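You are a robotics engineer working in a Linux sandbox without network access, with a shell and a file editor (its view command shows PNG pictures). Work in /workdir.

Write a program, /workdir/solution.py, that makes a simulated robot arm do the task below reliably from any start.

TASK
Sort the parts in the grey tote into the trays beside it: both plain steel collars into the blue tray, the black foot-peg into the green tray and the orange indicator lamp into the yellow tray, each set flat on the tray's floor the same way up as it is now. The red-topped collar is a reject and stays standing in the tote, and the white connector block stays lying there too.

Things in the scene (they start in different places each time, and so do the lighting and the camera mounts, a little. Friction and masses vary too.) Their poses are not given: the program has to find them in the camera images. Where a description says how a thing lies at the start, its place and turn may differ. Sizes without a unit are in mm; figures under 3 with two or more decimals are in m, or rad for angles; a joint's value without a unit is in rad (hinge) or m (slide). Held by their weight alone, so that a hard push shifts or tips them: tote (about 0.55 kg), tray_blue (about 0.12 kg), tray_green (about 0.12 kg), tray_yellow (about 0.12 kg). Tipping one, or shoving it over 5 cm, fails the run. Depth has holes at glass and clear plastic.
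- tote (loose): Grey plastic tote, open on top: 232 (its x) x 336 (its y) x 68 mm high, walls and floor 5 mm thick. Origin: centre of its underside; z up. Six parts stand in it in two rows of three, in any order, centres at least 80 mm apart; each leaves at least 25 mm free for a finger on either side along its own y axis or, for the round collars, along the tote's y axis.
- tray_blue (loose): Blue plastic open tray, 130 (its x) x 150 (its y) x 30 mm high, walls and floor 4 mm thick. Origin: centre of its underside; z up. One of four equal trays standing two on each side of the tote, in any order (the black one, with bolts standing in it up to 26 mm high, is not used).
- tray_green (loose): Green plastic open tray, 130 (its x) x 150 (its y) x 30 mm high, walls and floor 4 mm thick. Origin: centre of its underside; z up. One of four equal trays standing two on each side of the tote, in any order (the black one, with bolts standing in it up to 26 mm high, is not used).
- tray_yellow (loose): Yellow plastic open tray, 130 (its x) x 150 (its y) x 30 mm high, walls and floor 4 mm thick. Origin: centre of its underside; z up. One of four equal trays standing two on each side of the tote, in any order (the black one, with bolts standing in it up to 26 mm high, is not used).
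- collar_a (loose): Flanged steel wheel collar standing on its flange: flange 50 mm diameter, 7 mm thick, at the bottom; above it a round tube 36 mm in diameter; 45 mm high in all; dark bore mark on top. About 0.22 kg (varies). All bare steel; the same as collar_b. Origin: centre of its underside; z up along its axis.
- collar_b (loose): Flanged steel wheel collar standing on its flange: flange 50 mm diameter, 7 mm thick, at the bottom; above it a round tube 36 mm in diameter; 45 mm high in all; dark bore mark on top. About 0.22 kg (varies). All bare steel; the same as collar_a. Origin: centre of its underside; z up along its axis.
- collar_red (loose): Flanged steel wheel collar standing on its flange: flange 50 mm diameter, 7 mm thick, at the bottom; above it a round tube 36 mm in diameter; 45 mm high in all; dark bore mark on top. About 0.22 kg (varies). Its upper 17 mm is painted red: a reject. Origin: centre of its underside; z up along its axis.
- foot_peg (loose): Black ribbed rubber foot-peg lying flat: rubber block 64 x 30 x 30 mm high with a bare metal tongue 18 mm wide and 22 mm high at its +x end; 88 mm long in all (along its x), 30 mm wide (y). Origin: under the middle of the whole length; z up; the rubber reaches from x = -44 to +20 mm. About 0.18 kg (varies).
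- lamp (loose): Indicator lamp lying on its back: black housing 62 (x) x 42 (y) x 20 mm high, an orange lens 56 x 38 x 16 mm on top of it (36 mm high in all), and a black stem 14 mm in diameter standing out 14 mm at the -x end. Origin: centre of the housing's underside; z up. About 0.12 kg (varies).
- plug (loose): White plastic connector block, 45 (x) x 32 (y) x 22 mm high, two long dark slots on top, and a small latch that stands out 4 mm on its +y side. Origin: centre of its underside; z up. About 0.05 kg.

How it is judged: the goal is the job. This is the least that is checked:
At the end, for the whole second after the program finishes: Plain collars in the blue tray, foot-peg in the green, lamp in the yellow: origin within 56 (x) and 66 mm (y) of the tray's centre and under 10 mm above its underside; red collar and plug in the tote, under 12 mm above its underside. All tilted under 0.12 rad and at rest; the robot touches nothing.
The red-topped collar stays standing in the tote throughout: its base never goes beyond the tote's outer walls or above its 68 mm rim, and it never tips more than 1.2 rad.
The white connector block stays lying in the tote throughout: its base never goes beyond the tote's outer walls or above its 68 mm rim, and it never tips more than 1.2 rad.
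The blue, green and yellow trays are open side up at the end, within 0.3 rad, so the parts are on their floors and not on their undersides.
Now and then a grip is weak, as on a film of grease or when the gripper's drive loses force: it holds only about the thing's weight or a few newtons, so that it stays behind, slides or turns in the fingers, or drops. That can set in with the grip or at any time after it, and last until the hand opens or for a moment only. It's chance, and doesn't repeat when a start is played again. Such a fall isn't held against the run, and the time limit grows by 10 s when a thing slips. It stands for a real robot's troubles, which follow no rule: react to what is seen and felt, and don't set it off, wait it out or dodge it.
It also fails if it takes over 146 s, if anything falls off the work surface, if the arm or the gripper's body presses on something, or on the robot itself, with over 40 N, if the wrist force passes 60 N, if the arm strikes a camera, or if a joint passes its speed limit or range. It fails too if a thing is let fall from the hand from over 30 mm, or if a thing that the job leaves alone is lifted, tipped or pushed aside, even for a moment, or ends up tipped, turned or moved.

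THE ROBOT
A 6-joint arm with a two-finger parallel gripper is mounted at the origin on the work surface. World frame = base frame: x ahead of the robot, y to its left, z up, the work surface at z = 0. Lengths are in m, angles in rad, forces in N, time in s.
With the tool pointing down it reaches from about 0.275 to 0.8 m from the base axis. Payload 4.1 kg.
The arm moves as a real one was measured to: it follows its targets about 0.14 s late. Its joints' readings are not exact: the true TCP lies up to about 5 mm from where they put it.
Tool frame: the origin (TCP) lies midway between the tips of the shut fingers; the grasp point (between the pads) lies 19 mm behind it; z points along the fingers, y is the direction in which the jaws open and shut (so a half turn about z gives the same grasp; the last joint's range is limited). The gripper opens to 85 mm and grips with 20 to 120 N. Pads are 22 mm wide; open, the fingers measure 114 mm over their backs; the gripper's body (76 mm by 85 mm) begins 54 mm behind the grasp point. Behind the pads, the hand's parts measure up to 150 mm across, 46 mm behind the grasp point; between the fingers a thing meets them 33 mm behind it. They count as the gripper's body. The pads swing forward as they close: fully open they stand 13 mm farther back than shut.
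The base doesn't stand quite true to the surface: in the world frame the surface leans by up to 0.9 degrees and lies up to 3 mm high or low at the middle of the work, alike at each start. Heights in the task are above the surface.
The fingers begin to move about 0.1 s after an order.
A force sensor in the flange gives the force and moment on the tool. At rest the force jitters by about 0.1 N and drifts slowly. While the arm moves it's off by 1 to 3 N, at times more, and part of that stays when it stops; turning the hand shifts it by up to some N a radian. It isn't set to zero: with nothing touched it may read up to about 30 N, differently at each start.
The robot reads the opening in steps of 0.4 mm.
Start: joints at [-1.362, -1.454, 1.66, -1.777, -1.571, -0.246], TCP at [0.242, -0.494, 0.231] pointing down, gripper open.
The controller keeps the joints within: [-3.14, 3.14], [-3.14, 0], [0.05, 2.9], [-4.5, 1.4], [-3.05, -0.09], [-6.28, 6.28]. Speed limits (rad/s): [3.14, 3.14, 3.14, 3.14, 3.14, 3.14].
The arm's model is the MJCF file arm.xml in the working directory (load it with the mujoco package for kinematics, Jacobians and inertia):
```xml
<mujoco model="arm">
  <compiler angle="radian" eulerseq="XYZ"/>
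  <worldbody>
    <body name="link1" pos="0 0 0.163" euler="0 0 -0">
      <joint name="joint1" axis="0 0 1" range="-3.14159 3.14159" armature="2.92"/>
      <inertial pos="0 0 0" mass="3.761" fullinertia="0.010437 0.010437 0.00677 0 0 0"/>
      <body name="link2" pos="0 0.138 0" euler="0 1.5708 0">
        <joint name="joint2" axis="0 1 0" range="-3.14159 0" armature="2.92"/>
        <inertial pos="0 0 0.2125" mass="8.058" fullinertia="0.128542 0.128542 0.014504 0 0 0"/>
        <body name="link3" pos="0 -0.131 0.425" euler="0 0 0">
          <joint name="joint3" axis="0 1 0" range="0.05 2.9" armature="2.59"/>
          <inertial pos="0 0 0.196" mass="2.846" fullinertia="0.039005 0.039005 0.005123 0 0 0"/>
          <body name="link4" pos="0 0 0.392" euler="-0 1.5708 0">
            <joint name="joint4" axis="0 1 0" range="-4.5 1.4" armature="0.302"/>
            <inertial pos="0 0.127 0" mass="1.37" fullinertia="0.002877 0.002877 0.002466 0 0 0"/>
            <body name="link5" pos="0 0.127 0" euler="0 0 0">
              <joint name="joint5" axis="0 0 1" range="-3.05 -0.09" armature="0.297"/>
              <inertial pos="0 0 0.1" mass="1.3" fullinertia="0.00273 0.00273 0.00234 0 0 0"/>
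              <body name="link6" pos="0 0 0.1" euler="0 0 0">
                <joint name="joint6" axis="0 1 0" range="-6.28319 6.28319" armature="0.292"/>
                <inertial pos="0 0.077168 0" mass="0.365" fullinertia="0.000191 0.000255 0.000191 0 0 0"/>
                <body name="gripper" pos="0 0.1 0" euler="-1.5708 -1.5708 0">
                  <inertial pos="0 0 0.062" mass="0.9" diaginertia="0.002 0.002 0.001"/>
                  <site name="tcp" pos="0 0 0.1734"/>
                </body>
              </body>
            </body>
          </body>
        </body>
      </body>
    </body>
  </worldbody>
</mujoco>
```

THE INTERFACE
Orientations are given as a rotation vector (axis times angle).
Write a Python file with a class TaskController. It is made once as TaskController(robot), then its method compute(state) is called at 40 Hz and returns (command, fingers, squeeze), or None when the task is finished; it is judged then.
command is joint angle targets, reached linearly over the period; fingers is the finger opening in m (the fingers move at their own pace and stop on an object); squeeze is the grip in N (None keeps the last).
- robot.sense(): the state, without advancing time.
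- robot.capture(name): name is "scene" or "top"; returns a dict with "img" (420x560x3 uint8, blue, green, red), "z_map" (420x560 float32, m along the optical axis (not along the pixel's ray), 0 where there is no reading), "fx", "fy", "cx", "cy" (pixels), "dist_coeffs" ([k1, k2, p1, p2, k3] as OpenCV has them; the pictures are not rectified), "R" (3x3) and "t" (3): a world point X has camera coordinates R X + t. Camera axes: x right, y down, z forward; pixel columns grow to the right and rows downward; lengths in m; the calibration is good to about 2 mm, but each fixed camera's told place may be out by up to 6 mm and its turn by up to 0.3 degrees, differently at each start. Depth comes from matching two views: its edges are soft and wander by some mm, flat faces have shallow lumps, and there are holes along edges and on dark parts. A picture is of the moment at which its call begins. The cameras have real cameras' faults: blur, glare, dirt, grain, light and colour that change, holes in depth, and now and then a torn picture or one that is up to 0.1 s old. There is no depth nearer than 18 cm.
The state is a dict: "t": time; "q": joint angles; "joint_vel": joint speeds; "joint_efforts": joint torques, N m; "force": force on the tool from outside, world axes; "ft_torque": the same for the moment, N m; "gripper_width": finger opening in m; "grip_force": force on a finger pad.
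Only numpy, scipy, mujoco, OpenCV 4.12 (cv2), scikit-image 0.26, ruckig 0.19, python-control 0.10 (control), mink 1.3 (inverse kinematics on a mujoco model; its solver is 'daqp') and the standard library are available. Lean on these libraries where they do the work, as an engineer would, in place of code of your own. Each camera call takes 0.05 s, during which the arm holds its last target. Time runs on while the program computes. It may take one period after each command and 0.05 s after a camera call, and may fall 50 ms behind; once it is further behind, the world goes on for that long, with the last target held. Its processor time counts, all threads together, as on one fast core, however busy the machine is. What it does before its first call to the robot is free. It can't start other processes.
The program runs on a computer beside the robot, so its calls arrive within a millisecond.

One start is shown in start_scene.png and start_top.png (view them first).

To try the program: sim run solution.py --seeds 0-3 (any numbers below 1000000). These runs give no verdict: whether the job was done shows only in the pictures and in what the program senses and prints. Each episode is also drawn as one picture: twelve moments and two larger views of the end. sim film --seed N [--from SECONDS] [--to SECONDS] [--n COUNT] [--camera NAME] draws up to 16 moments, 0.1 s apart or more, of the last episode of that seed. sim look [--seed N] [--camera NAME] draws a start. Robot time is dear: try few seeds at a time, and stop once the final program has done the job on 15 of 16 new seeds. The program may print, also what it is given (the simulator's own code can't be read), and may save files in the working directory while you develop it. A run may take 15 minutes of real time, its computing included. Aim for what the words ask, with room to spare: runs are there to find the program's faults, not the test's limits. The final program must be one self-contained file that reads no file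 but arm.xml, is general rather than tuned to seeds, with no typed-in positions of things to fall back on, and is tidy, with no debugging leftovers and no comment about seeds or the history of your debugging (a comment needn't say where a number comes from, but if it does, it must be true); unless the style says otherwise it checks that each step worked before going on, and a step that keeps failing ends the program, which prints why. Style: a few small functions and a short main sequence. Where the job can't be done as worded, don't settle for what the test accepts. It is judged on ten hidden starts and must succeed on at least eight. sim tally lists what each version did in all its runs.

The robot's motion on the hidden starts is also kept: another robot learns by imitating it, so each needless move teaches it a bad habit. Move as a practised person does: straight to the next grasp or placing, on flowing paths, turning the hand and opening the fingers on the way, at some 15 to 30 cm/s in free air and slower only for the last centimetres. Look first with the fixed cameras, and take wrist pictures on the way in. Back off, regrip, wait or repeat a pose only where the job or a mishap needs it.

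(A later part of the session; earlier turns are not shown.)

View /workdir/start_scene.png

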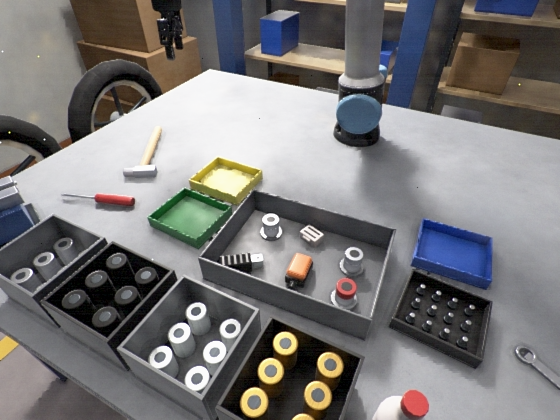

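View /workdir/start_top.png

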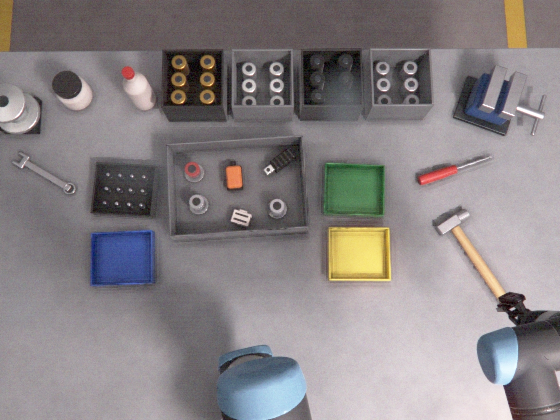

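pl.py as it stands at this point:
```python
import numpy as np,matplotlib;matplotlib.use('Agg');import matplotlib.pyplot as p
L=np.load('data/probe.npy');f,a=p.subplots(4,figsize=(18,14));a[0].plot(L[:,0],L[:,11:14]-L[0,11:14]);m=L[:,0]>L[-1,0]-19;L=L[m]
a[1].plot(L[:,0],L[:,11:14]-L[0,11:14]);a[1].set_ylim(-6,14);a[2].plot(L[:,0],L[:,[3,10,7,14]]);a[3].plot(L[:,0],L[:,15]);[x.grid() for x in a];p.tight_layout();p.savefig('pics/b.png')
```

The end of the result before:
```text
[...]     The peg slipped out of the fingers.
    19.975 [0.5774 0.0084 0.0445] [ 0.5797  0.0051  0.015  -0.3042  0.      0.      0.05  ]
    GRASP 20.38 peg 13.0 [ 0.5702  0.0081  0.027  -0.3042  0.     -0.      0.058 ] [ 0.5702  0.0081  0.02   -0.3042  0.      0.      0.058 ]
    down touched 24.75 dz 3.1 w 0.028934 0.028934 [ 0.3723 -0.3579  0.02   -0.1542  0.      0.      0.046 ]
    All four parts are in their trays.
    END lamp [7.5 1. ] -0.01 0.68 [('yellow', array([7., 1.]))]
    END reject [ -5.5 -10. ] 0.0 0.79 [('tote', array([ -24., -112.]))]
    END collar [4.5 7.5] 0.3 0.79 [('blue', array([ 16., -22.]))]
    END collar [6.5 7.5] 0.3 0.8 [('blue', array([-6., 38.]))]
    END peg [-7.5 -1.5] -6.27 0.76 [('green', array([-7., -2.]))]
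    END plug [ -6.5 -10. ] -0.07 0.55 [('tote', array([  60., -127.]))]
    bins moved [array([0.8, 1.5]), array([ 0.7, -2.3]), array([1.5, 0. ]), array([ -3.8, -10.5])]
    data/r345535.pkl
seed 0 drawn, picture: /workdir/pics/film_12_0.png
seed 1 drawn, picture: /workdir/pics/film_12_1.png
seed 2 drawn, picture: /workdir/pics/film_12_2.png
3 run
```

```bash
cd /workdir; cat > pl.py <<'E'
import sys,pickle,numpy as np,matplotlib;matplotlib.use('Agg');import matplotlib.pyplot as p
A=sys.argv[1:];n=len(A)//3;f,a=p.subplots(3,n,figsize=(19,11),squeeze=False)
for j in range(n):
    L=pickle.load(open(f'data/r{A[3*j]}.pkl','rb'))['log'];L=L[(L[:,0]>float(A[3*j+1]))&(L[:,0]<float(A[3*j+2]))]
    a[0,j].plot(L[:,0],L[:,11:14]-L[0,11:14]);a[1,j].plot(L[:,0],L[:,[3,10,7,14]]);a[2,j].plot(L[:,0],L[:,15]);a[2,j].plot(L[:,0],10*(L[:,16:18]-L[0,16:18]))
[x.grid() for x in a.flat];p.tight_layout();p.savefig('pics/b.png')
E
python3 pl.py 243834 15.5 17 243834 21.5 23.2 41545 7 9.8 345535 17.5 22.5; sim film --seed 1 --from 7.2 --to 10.2 --n 16
```

View /workdir/pics/b.png

View /workdir/pics/film_12_1.png

```text
picture: /workdir/pics/part_0_1.png
```

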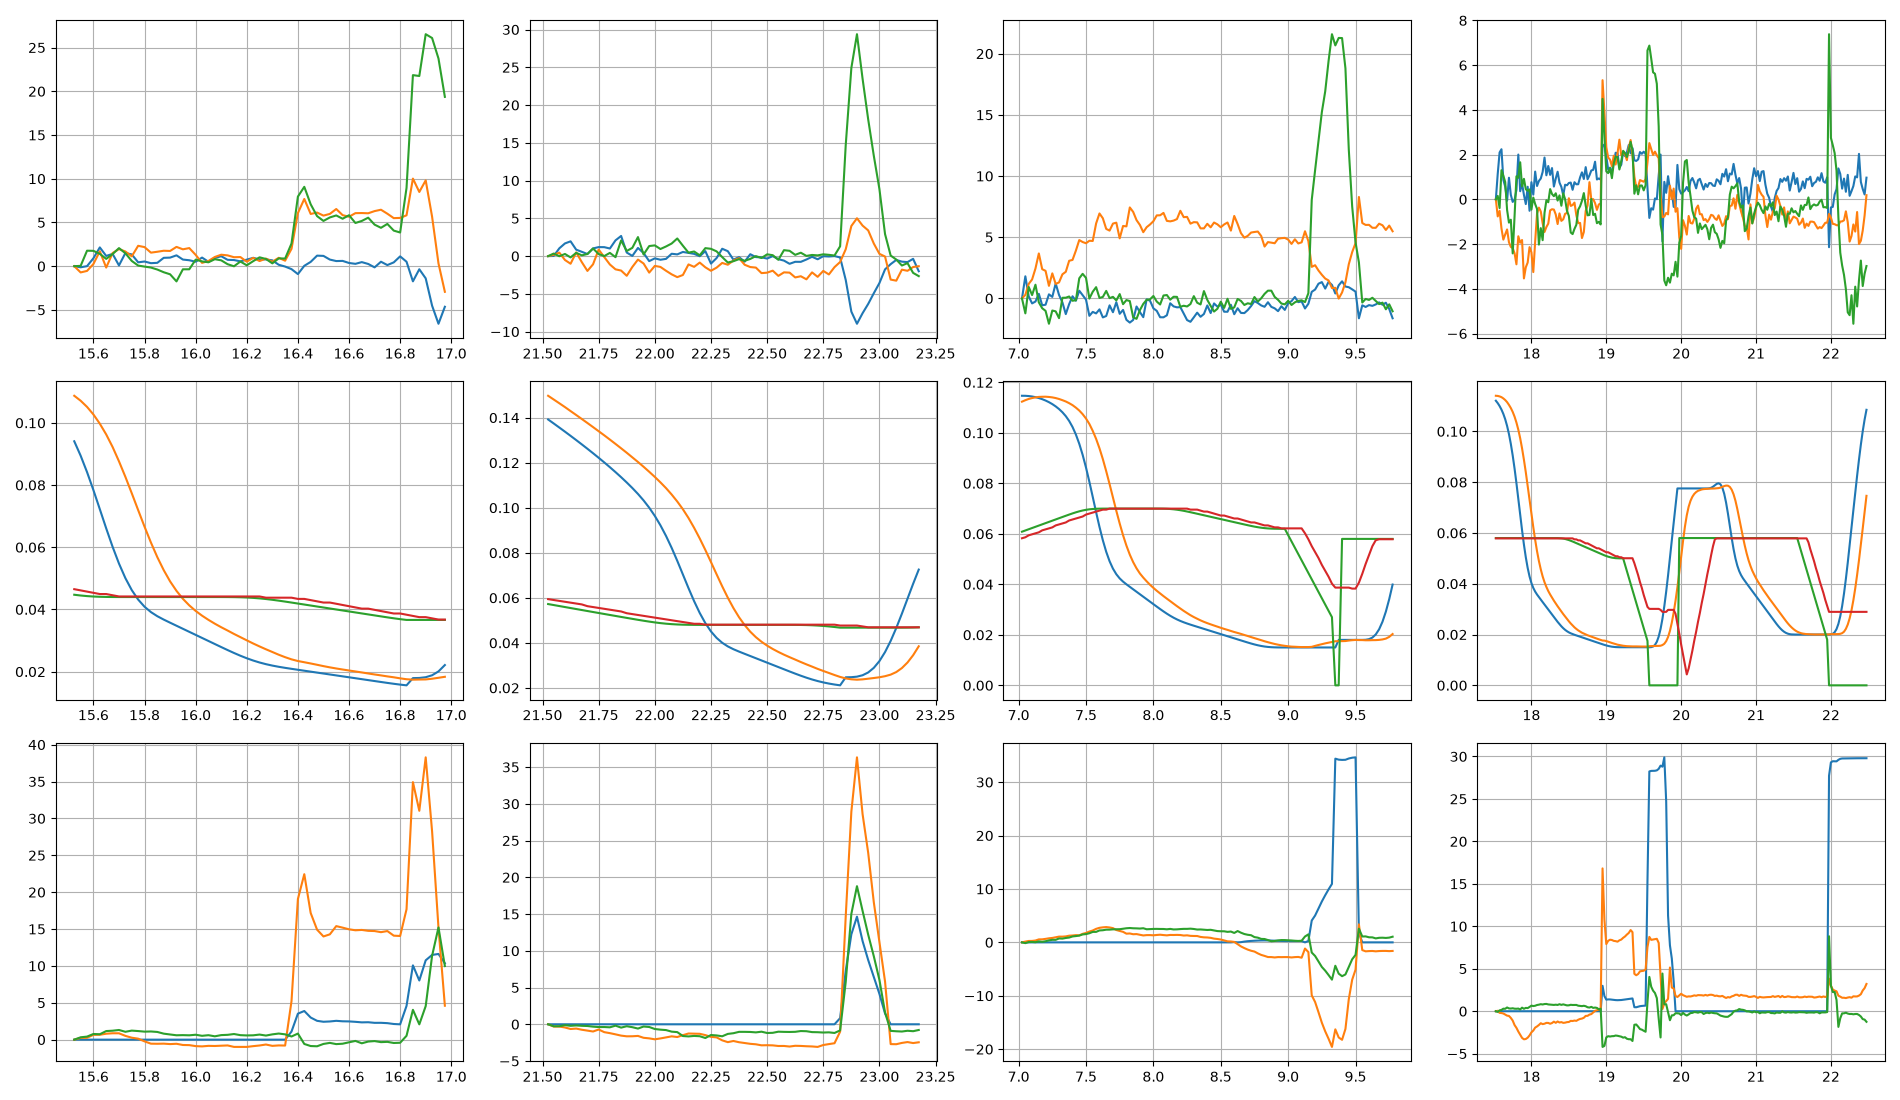

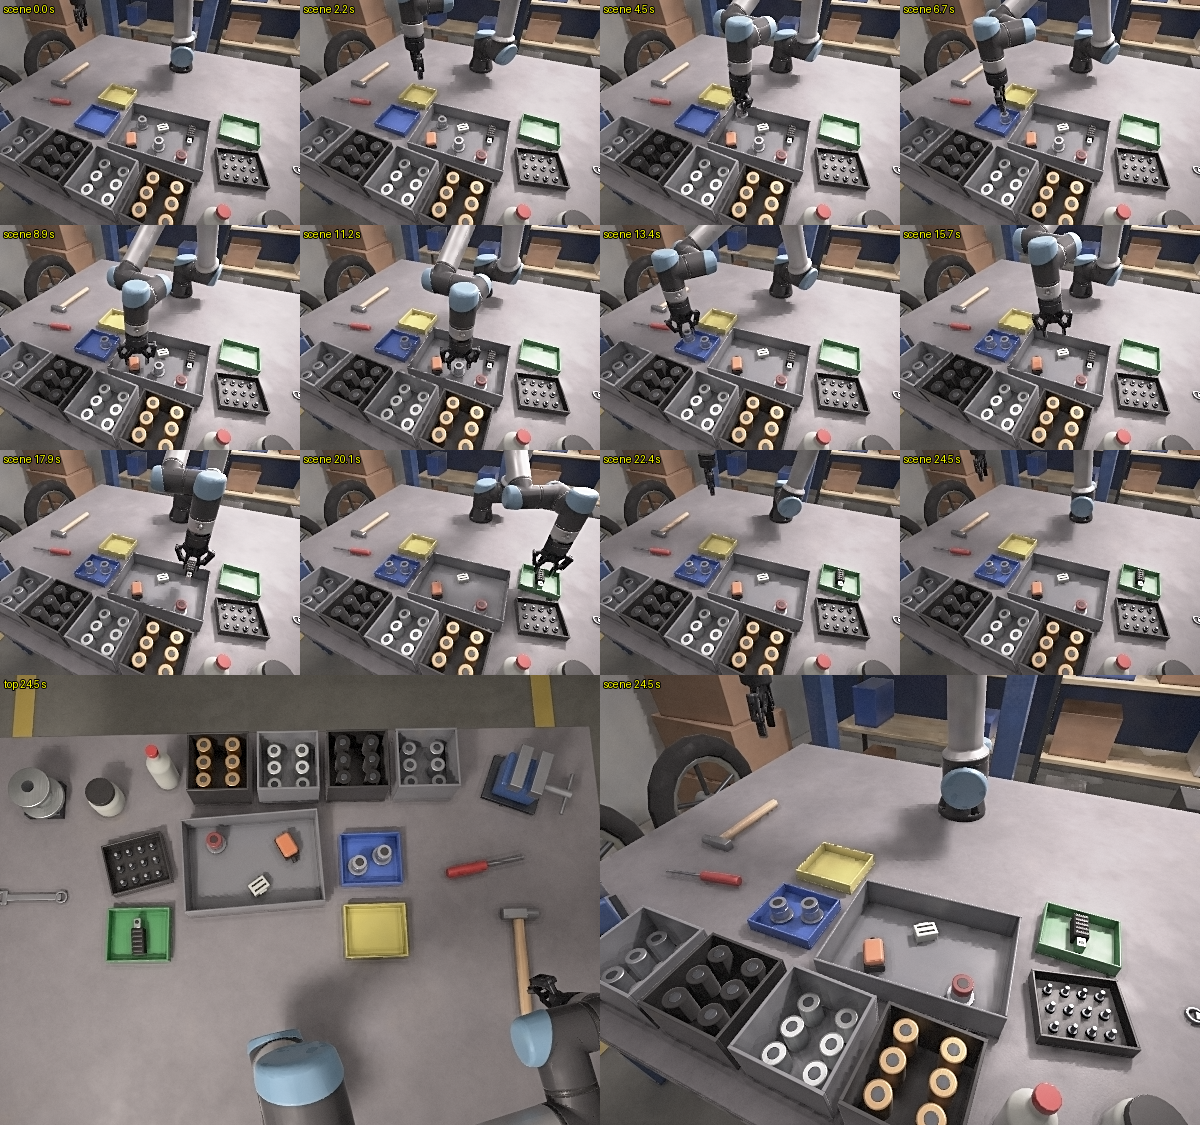

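```bash
cd /workdir; cat > c.py <<'E'
import pickle,numpy as np
np.set_printoptions(suppress=True,precision=2,linewidth=200)
for n in(243834,41545,345535):
    L=pickle.load(open(f'data/r{n}.pkl','rb'))['log']
    for i in np.where((L[1:,15]>24)&(L[:-1,15]<=24))[0][:3]+1:
        S=L[i-14:i+2];y=S[0,4];print(n,L[i,0],round(y,2));print(' w',S[:,14]*1e3);print(' g',S[:,15]);print(' m',(S[:,16:18]-S[0,16:18])@[np.cos(y),np.sin(y)]);print(' f',(S[:,11:13]-S[0,11:13])@[-np.sin(y),np.cos(y)])
E
python3 c.py
```

```text
243834 3.3 -0.9
 w [64.12 64.12 64.12 62.17 59.82 57.09 54.74 52.39 49.66 47.31 44.57 42.23 39.88 37.15 35.19 35.19]
 g [ 0.    0.    0.    0.    0.    0.    0.    0.    0.    0.    0.    0.34  0.    0.09 29.4  29.87]
 m [ 0.   -0.   -0.   -0.01  0.    0.01  0.01  0.    0.01  0.    0.    0.07 -0.05  0.03 -0.32  0.01]
 f [ 0.   -0.28 -0.53 -0.15  0.05  0.21  0.4   0.38  0.17 -0.01 -0.11  0.   -0.28  0.28 -0.8   0.32]
243834 8.075 -1.05
 w [64.12 64.12 64.12 62.17 59.82 57.09 54.74 52.39 49.66 47.31 44.57 42.23 39.88 37.15 35.19 35.19]
 g [ 0.    0.    0.    0.    0.    0.    0.    0.    0.    0.    0.    0.    0.    0.   29.31 29.52]
 m [ 0.    0.    0.02 -0.   -0.    0.01  0.    0.    0.    0.01  0.01  0.01  0.01  0.05 -0.84 -0.38]
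 f [ 0.    0.17  0.52  0.78  0.41  0.37  0.64  0.44  0.52  0.64  0.25  0.55  0.4   1.07 -1.12  0.22]
243834 14.125 0.26
 w [62.17 62.17 62.17 62.17 62.17 60.21 57.87 55.52 52.79 50.44 48.09 45.36 43.01 40.66 39.49 39.49]
 g [ 1.69  2.04  2.23  2.38  2.47  5.7   7.32  8.88 10.44 11.98 13.49 14.31 15.97 18.69 34.44 34.53]
 m [ 0.   -0.1  -0.14 -0.18 -0.19 -0.94 -1.33 -1.65 -1.96 -2.26 -2.52 -2.78 -2.99 -3.08 -2.66 -2.81]
 f [ 0.   -0.48 -0.29 -0.28 -0.08 -2.53 -4.28 -4.25 -5.06 -5.67 -6.81 -7.14 -8.12 -8.18 -6.8  -7.21]
41545 3.95 -0.6
 w [64.12 64.12 64.12 62.17 59.82 57.09 54.74 52.39 49.66 47.31 44.57 42.23 39.88 37.15 35.19 35.19]
 g [ 0.    0.    0.    0.    0.    0.    0.    0.    0.    0.    0.    0.    0.42  0.   28.29 30.09]
 m [ 0.    0.    0.01  0.01  0.01  0.   -0.    0.   -0.   -0.    0.   -0.   -0.35  0.05 -0.46 -0.14]
 f [ 0.   -0.15 -0.28 -0.48 -0.4  -0.04  0.05 -0.15  0.01 -0.09  0.11  0.28 -1.87  0.06 -1.44 -0.33]
41545 9.35 0.51
 w [62.17 62.17 62.17 62.17 62.17 60.21 57.87 55.13 52.79 50.44 47.7  45.36 43.01 40.27 38.71 38.71]
 g [ 0.24  0.24  0.24  0.24  0.24  0.    0.25  4.09  5.03  6.33  7.65  8.83  9.92 10.94 34.39 34.21]
 m [ 0.   -0.01 -0.   -0.   -0.01  0.17  0.14 -0.74 -0.88 -1.09 -1.32 -1.49 -1.65 -1.83 -1.41 -1.62]
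 f [ 0.   -0.4  -0.23 -0.32 -0.27  0.8  -0.09 -2.4  -2.38 -2.99 -3.36 -3.37 -3.77 -4.19 -3.83 -4.93]
41545 11.45 0.45
 w [64.12 64.12 64.12 62.17 59.82 57.09 54.74 52.39 49.66 47.31 44.57 42.23 39.88 37.15 35.19 34.8 ]
 g [ 0.    0.    0.    0.    0.    0.    0.    0.    0.    0.    0.    0.    0.    0.   27.11 30.53]
 m [ 0.   -0.    0.   -0.   -0.   -0.    0.01 -0.   -0.01 -0.   -0.01 -0.01 -0.   -0.    0.33  0.02]
 f [ 0.   -0.1  -0.25 -0.3  -0.32 -0.41 -0.31 -0.17 -0.28 -0.66 -0.52 -0.55 -0.41 -0.37  0.31 -0.82]
345535 3.625 -0.75
 w [64.12 64.12 64.12 62.17 59.82 57.09 54.74 52.39 49.66 47.31 44.57 42.23 39.88 37.15 35.19 35.19]
 g [ 0.    0.    0.    0.    0.    0.    0.    0.    0.    0.    0.    0.    0.    0.   29.35 29.68]
 m [ 0.   -0.01 -0.01 -0.01 -0.01 -0.02 -0.01 -0.02 -0.   -0.01 -0.01 -0.03 -0.   -0.01 -0.32 -0.12]
 f [ 0.    0.18  0.13  0.25  0.33  0.29  0.33  0.1   0.35  0.39  0.38  0.26  0.56  0.43 -0.39  0.2 ]
345535 8.525 -0.75
 w [64.12 64.12 64.12 62.17 59.82 57.09 54.74 52.39 49.66 47.31 44.57 42.23 39.88 37.15 35.19 35.19]
 g [ 0.    0.    0.    0.    0.    0.    0.    0.    0.    0.    0.    0.    0.    0.04 29.21 29.53]
 m [ 0.    0.   -0.   -0.01 -0.01 -0.   -0.01 -0.   -0.   -0.01 -0.    0.01  0.02  0.   -0.61 -0.32]
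 f [ 0.    0.5   0.    0.3   0.01  0.41  0.45  0.44  0.2   0.42  0.46  0.53  0.64  0.6  -0.51 -0.45]
345535 13.925 -1.28
 w [69.99 69.99 69.99 68.03 65.69 63.34 60.61 58.26 55.91 53.18 50.83 48.09 45.75 43.4  41.05 40.66]
 g [ 0.    0.    0.    0.    0.    0.    0.    0.    0.    0.    0.    0.    0.05  0.   24.85 30.06]
 m [ 0.   -0.   -0.   -0.02 -0.01 -0.   -0.01 -0.   -0.01 -0.01  0.07  0.03 -0.05  0.01 -0.82 -0.19]
 f [ 0.   -0.11  0.45  0.7   0.81  0.59  0.6   0.68  1.08  0.63  1.14  0.76  0.43  1.22 -2.18 -0.06]
```

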